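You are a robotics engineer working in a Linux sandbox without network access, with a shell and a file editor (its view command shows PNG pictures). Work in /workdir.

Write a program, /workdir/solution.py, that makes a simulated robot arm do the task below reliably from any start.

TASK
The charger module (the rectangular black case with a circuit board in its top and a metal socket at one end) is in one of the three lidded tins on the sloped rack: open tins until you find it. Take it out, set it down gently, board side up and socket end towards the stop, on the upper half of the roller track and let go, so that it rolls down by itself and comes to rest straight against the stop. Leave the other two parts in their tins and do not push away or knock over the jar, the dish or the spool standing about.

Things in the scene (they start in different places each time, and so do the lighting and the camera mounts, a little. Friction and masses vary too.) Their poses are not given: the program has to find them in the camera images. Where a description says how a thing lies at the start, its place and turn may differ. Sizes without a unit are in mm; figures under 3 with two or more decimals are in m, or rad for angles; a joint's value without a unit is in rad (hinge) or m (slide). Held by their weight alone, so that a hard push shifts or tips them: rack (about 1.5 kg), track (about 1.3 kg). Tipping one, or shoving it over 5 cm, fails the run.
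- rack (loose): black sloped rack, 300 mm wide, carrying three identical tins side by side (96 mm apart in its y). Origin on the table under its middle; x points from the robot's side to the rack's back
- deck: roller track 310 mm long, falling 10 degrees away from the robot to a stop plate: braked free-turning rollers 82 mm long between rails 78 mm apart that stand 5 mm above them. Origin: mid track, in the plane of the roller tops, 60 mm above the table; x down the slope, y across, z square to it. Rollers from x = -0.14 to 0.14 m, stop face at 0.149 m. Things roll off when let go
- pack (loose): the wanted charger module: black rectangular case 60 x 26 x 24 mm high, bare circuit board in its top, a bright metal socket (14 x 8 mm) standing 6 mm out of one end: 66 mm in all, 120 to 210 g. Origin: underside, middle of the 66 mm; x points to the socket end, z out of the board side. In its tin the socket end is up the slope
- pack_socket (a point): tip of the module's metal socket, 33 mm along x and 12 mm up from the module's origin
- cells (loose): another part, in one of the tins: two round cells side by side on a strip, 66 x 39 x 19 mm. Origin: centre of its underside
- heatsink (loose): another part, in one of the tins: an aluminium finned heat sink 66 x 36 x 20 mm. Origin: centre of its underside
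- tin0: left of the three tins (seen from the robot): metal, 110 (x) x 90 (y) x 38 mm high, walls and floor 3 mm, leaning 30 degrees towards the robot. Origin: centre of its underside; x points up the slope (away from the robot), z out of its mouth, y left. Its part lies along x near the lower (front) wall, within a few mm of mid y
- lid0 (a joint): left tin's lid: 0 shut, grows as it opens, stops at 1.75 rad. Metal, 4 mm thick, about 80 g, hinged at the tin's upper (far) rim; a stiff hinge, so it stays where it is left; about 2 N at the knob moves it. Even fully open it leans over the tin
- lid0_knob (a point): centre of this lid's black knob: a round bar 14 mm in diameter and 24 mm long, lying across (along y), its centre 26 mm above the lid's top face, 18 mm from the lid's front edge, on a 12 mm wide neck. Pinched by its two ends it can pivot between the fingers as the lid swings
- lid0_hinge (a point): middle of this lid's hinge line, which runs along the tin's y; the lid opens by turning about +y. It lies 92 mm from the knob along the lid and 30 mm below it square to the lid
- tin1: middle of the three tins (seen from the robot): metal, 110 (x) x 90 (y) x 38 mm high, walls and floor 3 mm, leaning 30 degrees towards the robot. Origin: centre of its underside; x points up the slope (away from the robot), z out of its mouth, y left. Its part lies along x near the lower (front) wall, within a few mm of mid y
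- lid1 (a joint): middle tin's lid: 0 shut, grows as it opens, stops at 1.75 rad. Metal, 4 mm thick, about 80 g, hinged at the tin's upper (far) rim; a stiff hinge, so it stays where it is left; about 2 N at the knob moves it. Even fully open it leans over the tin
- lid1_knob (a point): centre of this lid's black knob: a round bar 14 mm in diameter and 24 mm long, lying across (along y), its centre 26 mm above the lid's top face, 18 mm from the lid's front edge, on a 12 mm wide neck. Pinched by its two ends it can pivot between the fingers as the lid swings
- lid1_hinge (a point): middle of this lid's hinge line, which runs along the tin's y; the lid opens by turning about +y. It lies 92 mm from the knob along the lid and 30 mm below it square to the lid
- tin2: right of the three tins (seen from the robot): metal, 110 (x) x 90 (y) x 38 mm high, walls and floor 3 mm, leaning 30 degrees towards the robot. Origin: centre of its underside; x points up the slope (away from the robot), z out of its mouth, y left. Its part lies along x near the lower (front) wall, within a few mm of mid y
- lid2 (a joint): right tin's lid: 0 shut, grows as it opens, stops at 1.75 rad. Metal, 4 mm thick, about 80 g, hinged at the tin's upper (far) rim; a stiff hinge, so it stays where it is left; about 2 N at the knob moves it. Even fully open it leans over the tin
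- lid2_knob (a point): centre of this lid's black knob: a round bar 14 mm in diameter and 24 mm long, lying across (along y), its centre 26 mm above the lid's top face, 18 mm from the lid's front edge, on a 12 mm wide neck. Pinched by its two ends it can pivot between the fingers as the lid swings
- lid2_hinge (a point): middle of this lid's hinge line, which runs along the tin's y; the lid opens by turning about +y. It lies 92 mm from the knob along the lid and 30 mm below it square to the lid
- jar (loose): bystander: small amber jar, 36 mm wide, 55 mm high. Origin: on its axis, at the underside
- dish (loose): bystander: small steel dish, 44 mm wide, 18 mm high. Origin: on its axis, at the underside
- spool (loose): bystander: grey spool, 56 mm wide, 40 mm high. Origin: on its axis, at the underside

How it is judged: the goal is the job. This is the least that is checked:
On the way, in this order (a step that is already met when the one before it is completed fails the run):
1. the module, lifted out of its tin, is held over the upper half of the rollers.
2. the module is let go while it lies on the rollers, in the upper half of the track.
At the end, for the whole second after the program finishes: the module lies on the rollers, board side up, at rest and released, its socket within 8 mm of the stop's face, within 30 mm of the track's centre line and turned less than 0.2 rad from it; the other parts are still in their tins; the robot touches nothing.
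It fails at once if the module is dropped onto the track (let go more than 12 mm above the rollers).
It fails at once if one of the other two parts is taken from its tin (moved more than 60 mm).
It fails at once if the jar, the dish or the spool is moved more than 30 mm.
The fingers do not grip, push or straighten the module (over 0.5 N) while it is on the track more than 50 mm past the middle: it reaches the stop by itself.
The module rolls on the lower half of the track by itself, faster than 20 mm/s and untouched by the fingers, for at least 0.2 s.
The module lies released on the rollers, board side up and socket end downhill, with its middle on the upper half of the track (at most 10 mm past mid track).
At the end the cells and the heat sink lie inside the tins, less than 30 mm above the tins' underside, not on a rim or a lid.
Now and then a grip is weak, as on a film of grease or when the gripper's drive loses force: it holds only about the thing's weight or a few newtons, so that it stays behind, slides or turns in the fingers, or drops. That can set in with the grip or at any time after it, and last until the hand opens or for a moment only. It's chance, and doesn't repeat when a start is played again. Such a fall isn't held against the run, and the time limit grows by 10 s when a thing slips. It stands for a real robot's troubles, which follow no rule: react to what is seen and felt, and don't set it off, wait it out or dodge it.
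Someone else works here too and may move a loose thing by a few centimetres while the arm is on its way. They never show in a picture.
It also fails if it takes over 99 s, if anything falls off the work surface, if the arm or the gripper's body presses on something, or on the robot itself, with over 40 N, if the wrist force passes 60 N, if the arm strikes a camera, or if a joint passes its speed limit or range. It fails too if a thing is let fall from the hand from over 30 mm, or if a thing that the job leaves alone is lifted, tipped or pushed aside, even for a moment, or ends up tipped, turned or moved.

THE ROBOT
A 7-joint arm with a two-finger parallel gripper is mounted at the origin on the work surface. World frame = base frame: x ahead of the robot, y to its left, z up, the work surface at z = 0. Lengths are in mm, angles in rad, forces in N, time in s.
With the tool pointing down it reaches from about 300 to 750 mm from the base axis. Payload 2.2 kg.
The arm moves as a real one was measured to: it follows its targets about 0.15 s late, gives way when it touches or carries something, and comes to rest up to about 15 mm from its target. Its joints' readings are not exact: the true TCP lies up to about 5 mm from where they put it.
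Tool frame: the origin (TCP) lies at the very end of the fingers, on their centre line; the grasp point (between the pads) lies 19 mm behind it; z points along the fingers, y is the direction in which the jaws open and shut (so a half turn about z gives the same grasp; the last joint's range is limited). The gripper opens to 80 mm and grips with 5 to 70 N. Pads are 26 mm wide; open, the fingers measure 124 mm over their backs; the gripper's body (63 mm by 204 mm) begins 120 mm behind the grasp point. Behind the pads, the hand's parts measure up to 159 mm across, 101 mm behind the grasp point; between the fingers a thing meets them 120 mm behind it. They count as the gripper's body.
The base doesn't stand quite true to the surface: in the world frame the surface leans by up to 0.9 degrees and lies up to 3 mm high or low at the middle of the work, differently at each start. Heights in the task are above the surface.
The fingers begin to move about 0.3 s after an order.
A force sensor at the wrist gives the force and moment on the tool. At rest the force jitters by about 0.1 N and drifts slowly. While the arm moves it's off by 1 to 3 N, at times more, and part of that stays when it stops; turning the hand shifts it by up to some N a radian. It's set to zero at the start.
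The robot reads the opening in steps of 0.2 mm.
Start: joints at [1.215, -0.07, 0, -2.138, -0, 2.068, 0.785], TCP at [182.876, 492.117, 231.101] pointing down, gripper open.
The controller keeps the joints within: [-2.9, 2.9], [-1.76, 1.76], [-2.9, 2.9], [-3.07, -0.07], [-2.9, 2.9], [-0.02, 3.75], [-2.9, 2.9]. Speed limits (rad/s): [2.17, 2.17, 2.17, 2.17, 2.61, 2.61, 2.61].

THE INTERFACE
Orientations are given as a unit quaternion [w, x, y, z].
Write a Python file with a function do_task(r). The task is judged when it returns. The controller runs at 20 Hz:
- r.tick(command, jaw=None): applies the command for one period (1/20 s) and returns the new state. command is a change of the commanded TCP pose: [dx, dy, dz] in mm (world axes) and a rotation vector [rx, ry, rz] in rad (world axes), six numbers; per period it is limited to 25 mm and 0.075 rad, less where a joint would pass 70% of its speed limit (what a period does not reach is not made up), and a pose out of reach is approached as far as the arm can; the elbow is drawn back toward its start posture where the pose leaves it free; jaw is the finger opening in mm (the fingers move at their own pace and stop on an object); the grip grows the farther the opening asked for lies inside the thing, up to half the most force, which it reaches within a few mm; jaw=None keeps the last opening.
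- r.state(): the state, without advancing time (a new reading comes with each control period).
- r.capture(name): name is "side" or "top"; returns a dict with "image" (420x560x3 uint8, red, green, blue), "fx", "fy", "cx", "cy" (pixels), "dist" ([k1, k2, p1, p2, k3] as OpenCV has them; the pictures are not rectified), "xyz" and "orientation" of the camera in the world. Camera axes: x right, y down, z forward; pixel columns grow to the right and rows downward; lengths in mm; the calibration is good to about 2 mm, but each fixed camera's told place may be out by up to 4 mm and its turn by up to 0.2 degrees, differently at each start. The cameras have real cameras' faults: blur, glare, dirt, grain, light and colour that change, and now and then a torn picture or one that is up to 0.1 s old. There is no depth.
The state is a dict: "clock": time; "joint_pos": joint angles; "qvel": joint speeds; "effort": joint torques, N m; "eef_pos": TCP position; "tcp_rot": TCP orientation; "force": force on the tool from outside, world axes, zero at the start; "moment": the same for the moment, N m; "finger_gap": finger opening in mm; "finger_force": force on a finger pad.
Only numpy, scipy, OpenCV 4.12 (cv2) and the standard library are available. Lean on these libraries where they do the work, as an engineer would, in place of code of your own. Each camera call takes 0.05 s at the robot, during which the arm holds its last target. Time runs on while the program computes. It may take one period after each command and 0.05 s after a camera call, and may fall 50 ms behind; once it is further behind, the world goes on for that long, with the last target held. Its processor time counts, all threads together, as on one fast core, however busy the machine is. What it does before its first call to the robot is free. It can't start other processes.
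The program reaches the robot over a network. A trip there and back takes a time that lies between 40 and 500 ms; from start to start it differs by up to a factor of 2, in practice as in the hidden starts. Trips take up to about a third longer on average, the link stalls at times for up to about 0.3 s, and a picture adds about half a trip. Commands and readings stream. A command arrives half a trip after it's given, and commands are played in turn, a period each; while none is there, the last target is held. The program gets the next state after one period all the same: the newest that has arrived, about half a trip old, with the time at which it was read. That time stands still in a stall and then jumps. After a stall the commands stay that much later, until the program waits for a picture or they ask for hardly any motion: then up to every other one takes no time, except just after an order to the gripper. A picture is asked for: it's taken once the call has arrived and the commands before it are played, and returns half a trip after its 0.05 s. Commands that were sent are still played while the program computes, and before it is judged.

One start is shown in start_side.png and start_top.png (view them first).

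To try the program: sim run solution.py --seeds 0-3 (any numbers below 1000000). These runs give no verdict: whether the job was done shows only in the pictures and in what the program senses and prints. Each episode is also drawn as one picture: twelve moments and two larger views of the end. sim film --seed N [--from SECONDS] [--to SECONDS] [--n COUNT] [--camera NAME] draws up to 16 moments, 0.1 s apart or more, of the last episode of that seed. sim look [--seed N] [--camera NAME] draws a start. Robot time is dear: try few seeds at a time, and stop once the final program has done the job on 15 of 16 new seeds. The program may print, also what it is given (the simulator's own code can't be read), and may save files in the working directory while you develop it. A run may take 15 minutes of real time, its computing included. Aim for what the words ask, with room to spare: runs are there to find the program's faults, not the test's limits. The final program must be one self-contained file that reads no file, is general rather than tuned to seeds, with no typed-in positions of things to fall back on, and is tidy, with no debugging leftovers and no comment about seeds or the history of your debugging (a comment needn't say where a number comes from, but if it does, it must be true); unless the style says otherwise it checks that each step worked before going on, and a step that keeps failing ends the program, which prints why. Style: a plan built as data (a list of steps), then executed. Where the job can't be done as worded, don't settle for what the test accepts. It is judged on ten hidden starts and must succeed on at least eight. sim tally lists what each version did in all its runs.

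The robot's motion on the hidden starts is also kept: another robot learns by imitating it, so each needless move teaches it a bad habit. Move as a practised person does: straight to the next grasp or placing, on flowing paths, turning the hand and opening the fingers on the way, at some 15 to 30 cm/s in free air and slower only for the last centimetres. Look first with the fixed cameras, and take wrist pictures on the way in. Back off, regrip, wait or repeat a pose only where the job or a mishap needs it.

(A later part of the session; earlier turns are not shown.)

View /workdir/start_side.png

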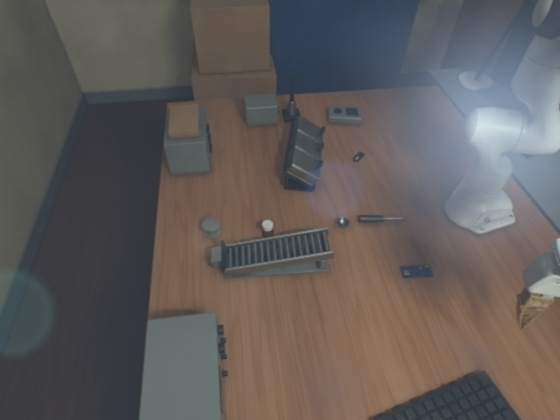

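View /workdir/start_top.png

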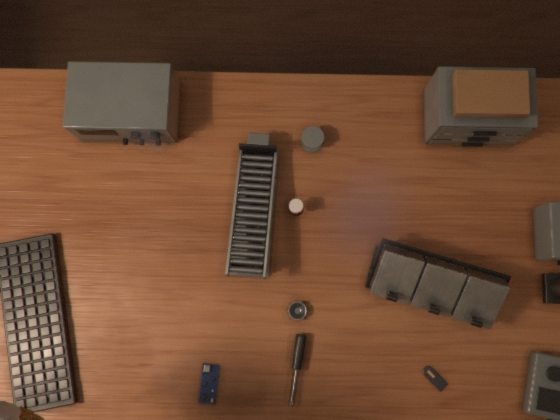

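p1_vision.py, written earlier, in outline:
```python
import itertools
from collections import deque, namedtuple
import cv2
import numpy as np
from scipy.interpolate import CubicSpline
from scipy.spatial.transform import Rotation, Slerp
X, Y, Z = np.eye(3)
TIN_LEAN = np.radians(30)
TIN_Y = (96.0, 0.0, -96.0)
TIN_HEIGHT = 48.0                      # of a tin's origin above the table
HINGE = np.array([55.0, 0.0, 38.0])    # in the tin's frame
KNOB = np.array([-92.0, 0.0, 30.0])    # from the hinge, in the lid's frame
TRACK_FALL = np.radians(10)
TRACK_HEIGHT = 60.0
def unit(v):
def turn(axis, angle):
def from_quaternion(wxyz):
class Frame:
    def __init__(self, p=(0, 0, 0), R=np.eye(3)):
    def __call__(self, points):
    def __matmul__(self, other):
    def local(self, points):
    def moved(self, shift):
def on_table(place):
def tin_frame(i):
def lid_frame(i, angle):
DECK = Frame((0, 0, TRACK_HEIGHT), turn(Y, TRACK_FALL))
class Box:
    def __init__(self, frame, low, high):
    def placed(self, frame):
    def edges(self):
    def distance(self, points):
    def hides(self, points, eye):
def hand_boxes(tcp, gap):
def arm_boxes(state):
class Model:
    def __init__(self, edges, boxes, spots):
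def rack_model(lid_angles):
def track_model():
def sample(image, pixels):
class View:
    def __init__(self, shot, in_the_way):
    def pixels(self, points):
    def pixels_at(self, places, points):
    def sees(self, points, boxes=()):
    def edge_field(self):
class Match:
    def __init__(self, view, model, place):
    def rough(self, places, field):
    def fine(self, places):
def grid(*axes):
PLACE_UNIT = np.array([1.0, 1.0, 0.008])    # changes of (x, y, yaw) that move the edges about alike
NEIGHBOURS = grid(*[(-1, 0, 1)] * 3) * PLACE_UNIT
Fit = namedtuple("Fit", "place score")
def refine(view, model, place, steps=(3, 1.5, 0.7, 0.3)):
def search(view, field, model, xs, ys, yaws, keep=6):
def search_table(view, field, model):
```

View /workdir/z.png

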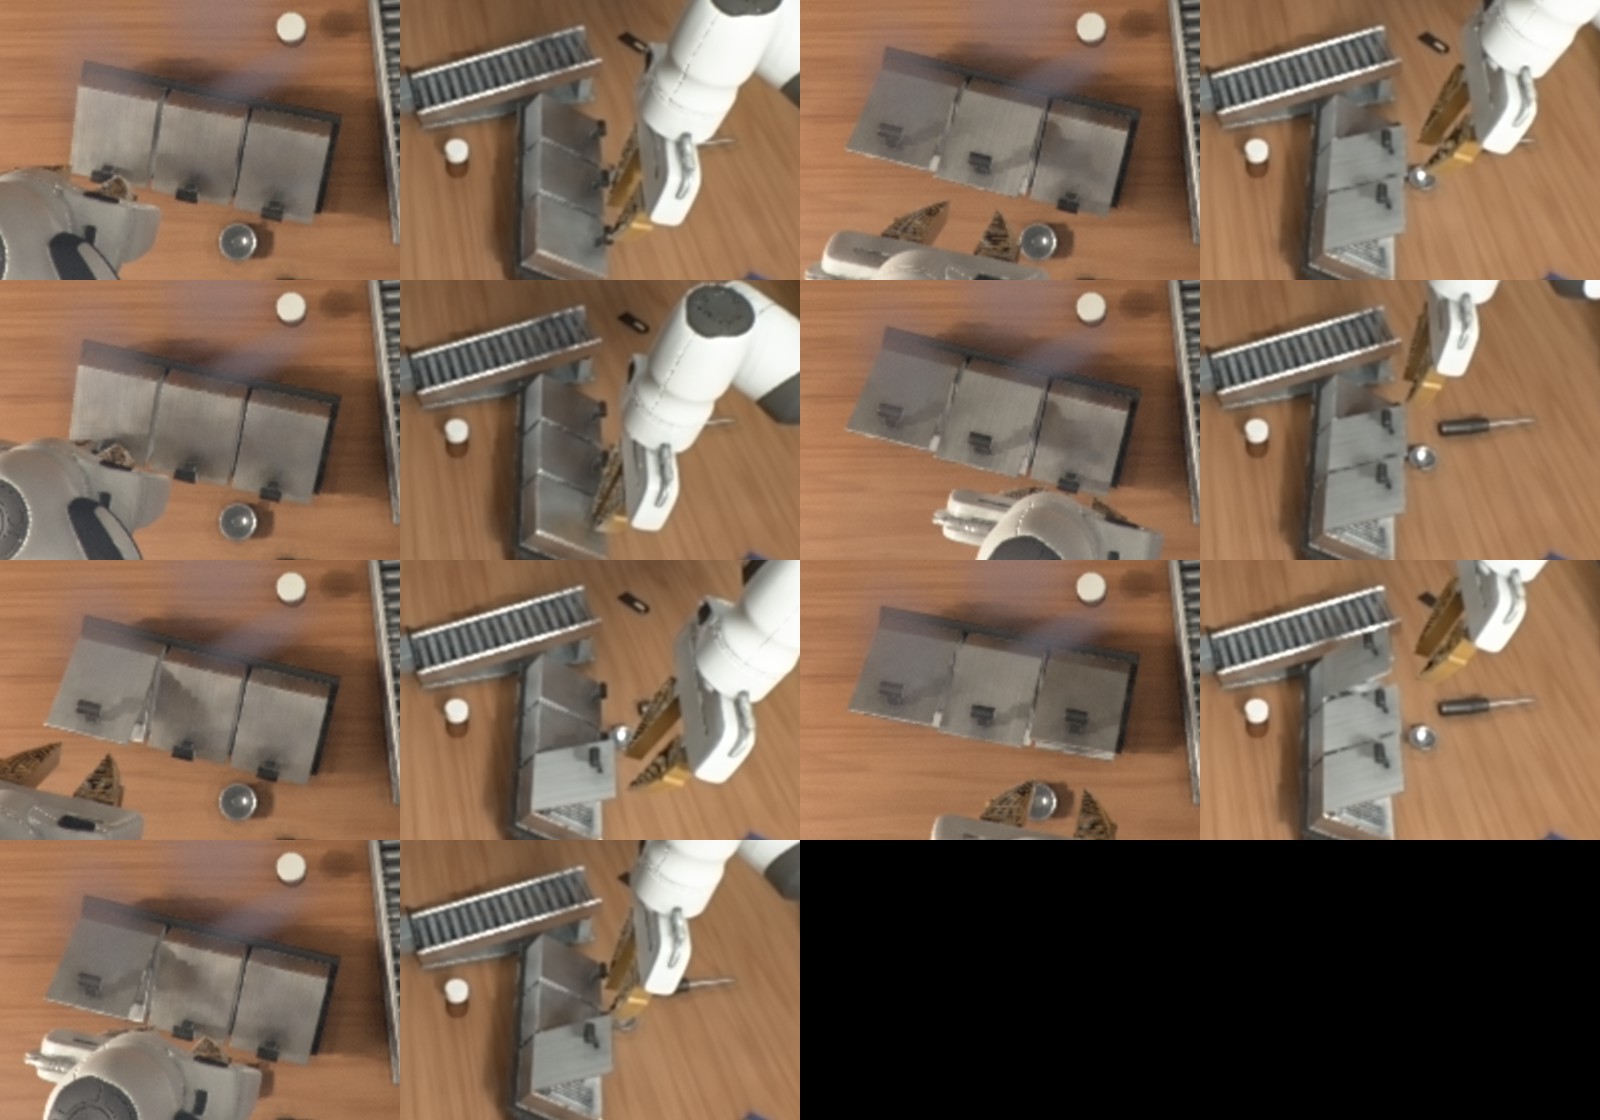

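```bash
cd /workdir; cat > id1.py <<'E'
from p1_vision import *
import pickle,sys
from scipy.optimize import least_squares
np.set_printoptions(precision=3,suppress=True,linewidth=200)
def jac(q):
    link=Frame();P=[];A=[]
    for a,d,tw,t in zip((0,0,0,82.5,-82.5,0,88),(333,0,316,0,384,0,0),(0,-1,1,1,-1,1,1),q):
        link=link@Frame(a*X,turn(X,tw*np.pi/2))@Frame(d*Z,turn(Z,t));P.append(link.p);A.append(link.R[:,2])
    tcp=link((0,0,312.3));A=np.array(A)
    return np.vstack([np.cross(A,tcp-np.array(P)).T/1000,A.T])
if __name__=='__main__':
  L=pickle.load(open('data/e0.pkl','rb'))['L']
  q=np.array([s['joint_pos'] for s in L]);qd=np.array([s['qvel'] for s in L]);t=np.array([s['clock'] for s in L])
  J=np.array([jac(x) for x in q]);Jf=J.copy()
  p=np.array([s['eef_pos'] for s in L]);R=Rotation.from_matrix([from_quaternion(s['tcp_rot']) for s in L])
  cp=np.array([s['cmd'] for s in L]);cR=Rotation.from_matrix([s['cmdR'] for s in L]);n=len(L)
  free=np.array([s['finger_force']==0 and s['tag'][:3] not in('arc','rel','clo') for s in L])
  qdd=np.gradient(cv2.blur(qd,(1,3)),axis=0)*20
  def err(d):
    k=np.clip(np.arange(n)-d,0,n-1)
    return np.c_[(np.array([np.interp(k,np.arange(n),c) for c in cp.T]).T-p)/1000,(Slerp(np.arange(n),cR)(k)*R.inv()).as_rotvec()]
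  # friction state: sign of the last movement, with a short pre-sliding range
  def fstate(w):
    z=np.zeros((n,7))
    for k in range(1,n): z[k]=np.clip(z[k-1]+(q[k]-q[k-1])/w,-1,1)
    return z
  mv=free&(np.abs(qd).max(1)>.03)
  W=np.array([1000]*3+[200]*3)
  Kq=np.array([40,30,50,25,35,25,10.]);Dq=np.array([4,6,5,5,3,2,1.])
  for w in (.0005,.002,.005):
    z=fstate(w)
    def f1(x): return ((err(x[0])-np.einsum('nij,nj->ni',J,x[1:8]*z+x[8:15]*qd+x[15]*qdd))*W)[mv].ravel()
    r=least_squares(f1,np.r_[1.5,[.01]*7,[.15]*7,0],loss='soft_l1');print('joint',w,r.x,r.fun.reshape(-1,6).std(0))
    def f2(x):
      K=np.einsum('nij,i,nik->njk',J,np.r_[[x[8]]*3,[x[9]]*3],J)+np.diag(Kq);D=np.einsum('nij,i,nik->njk',J,np.r_[[x[10]]*3,[x[11]]*3],J)+np.diag(Dq*x[12])
      tau=x[1:8]*z+np.einsum('njk,nk->nj',D,qd)+x[13]*qdd*np.array([1,1.5,1,1,.15,.15,.1])
      return ((err(x[0])-np.einsum('nij,nj->ni',J,np.linalg.solve(K,tau[...,None])[...,0]))*W)[mv].ravel()
    r=least_squares(f2,np.r_[1.5,[.5]*7,400,15,37,2,1,1],loss='soft_l1',x_scale='jac');print('hybrid',w,r.x,r.fun.reshape(-1,6).std(0))
  print(q[::40]);print(np.diff(t).round(2)[:330])
E
python3 id1.py
```

```text
joint 0.0005 [ 5.898  0.002  0.006 -0.001  0.002  0.019  0.016  0.023 -0.091 -0.024 -0.05   0.01  -0.04   0.02  -0.023  0.003] [5.116 2.434 4.581 1.483 3.001 1.862]
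hybrid 0.0005 [ 4.335  0.073  0.131 -0.067  0.107  0.753  0.72   0.262 13.429  2.768 -6.395  0.129  0.723  0.201] [4.638 2.374 5.94  1.355 2.53  1.367]
joint 0.002 [ 6.455  0.002  0.006 -0.002  0.002  0.019  0.015  0.024 -0.121 -0.052 -0.069 -0.016 -0.064 -0.008 -0.048  0.004] [4.879 2.488 4.584 1.44  3.065 1.785]
hybrid 0.002 [ 4.505  0.056  0.134 -0.091  0.121  0.725  0.699  0.256 16.21   2.578 -6.416  0.069  0.68   0.201] [4.591 2.367 5.96  1.367 2.493 1.388]
joint 0.005 [ 6.592  0.002  0.007 -0.002  0.003  0.02   0.016  0.025 -0.127 -0.057 -0.075 -0.022 -0.071 -0.015 -0.057  0.005] [4.773 2.404 4.53  1.407 3.094 1.716]
hybrid 0.005 [ 4.512  0.055  0.12  -0.088  0.114  0.73   0.685  0.258 16.953  2.369 -6.236  0.062  0.662  0.192] [4.669 2.319 6.004 1.375 2.665 1.36 ]
[[ 1.215 -0.071  0.    -2.141  0.     2.068  0.785]
 [ 0.743 -0.089 -0.222 -2.457 -0.172  2.469  1.475]
 [ 0.587 -0.015 -0.134 -2.416 -0.197  2.532  1.61 ]
 [ 0.53   0.113 -0.094 -2.413 -0.214  2.656  1.623]
 [ 0.497 -0.002 -0.067 -2.356 -0.2    2.507  1.597]
 [ 0.431  0.061 -0.065 -2.14  -0.15   2.367  1.481]
 [ 0.433 -0.14   0.083 -2.551 -0.445  2.613  1.878]
 [ 0.373 -0.153 -0.094 -2.597 -0.212  2.614  1.465]
 [ 0.319 -0.06  -0.052 -2.612 -0.173  2.671  1.418]
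 [ 0.294 -0.026 -0.031 -2.602 -0.185  2.729  1.418]
 [ 0.246 -0.08  -0.03  -2.326 -0.13   2.425  1.306]
 [ 0.24  -0.103 -0.024 -2.236 -0.123  2.328  1.291]
 [ 0.186 -0.312 -0.007 -2.763 -0.263  2.708  1.409]
 [ 0.145 -0.272 -0.076 -2.706 -0.134  2.571  1.182]
 [ 0.1   -0.12  -0.042 -2.725 -0.133  2.781  1.18 ]
 [ 0.085 -0.233 -0.024 -2.683 -0.108  2.643  1.15 ]
 [ 0.054 -0.161 -0.024 -2.423 -0.077  2.463  1.08 ]
 [ 0.032 -0.448  0.086 -2.895 -0.123  2.761  1.205]]
[0.05 0.05 0.04 0.06 0.05 0.04 0.06 0.05 0.05 0.04 0.05 0.06 0.05 0.04 0.06 0.05 0.05 0.05 0.05 0.04 0.06 0.05 0.05 0.05 0.05 0.05 0.05 0.05 0.05 0.05 0.04 0.06 0.05 0.05 0.04 0.06 0.05 0.05 0.05
 0.04 0.05 0.05 0.06 0.05 0.05 0.05 0.05 0.05 0.05 0.04 0.06 0.04 0.06 0.05 0.04 0.05 0.06 0.05 0.05 0.05 0.05 0.05 0.05 0.04 0.06 0.05 0.05 0.05 0.05 0.05 0.05 0.04 0.06 0.05 0.05 0.04 0.06 0.38
 0.04 0.06 0.05 0.05 0.05 0.05 0.05 0.05 0.05 0.05 0.05 0.05 0.04 0.06 0.05 0.05 0.05 0.05 0.04 0.06 0.05 0.05 0.05 0.05 0.05 0.05 0.05 0.05 0.05 0.05 0.05 0.05 0.05 0.05 0.05 0.05 0.05 0.05 0.05
 0.05 0.05 0.05 0.05 0.05 0.05 0.04 0.06 0.04 0.06 0.05 0.05 0.05 0.05 0.38 0.05 0.05 0.05 0.05 0.05 0.05 0.05 0.05 0.05 0.05 0.05 0.05 0.05 0.05 0.05 0.05 0.05 0.05 0.05 0.05 0.05 0.05 0.04 0.06
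 0.05 0.05 0.   0.1  0.05 0.05 0.04 0.06 0.05 0.05 0.04 0.06 0.05 0.04 0.06 0.05 0.05 0.05 0.05 0.05 0.04 0.06 0.05 0.05 0.05 0.05 0.05 0.05 0.05 0.05 0.05 0.05 0.05 0.05 0.04 0.06 0.05 0.05 0.05
 0.05 0.05 0.05 0.04 0.06 0.05 0.05 0.05 0.05 0.05 0.05 0.04 0.06 0.05 0.05 0.05 0.05 0.05 0.05 0.04 0.06 0.04 0.06 0.05 0.05 0.05 0.05 0.05 0.05 0.05 0.05 0.05 0.05 0.05 0.05 0.05 0.05 0.05 0.05
 0.05 0.05 0.04 0.06 0.04 0.05 0.06 0.05 0.05 0.42 0.05 0.04 0.06 0.05 0.05 0.05 0.04 0.06 0.05 0.05 0.05 0.05 0.04 0.06 0.05 0.05 0.05 0.05 0.05 0.05 0.04 0.06 0.05 0.05 0.05 0.05 0.05 0.05 0.05
 0.04 0.06 0.05 0.05 0.05 0.05 0.05 0.05 0.05 0.05 0.04 0.06 0.05 0.05 0.05 0.05 0.03 0.   0.12 0.05 0.05 0.05 0.05 0.05 0.4  0.04 0.06 0.05 0.05 0.05 0.04 0.06 0.05 0.05 0.04 0.06 0.05 0.05 0.05
 0.05 0.05 0.05 0.05 0.05 0.05 0.05 0.05 0.05 0.05 0.05 0.04 0.06 0.05 0.05 0.05 0.05 0.05]
```

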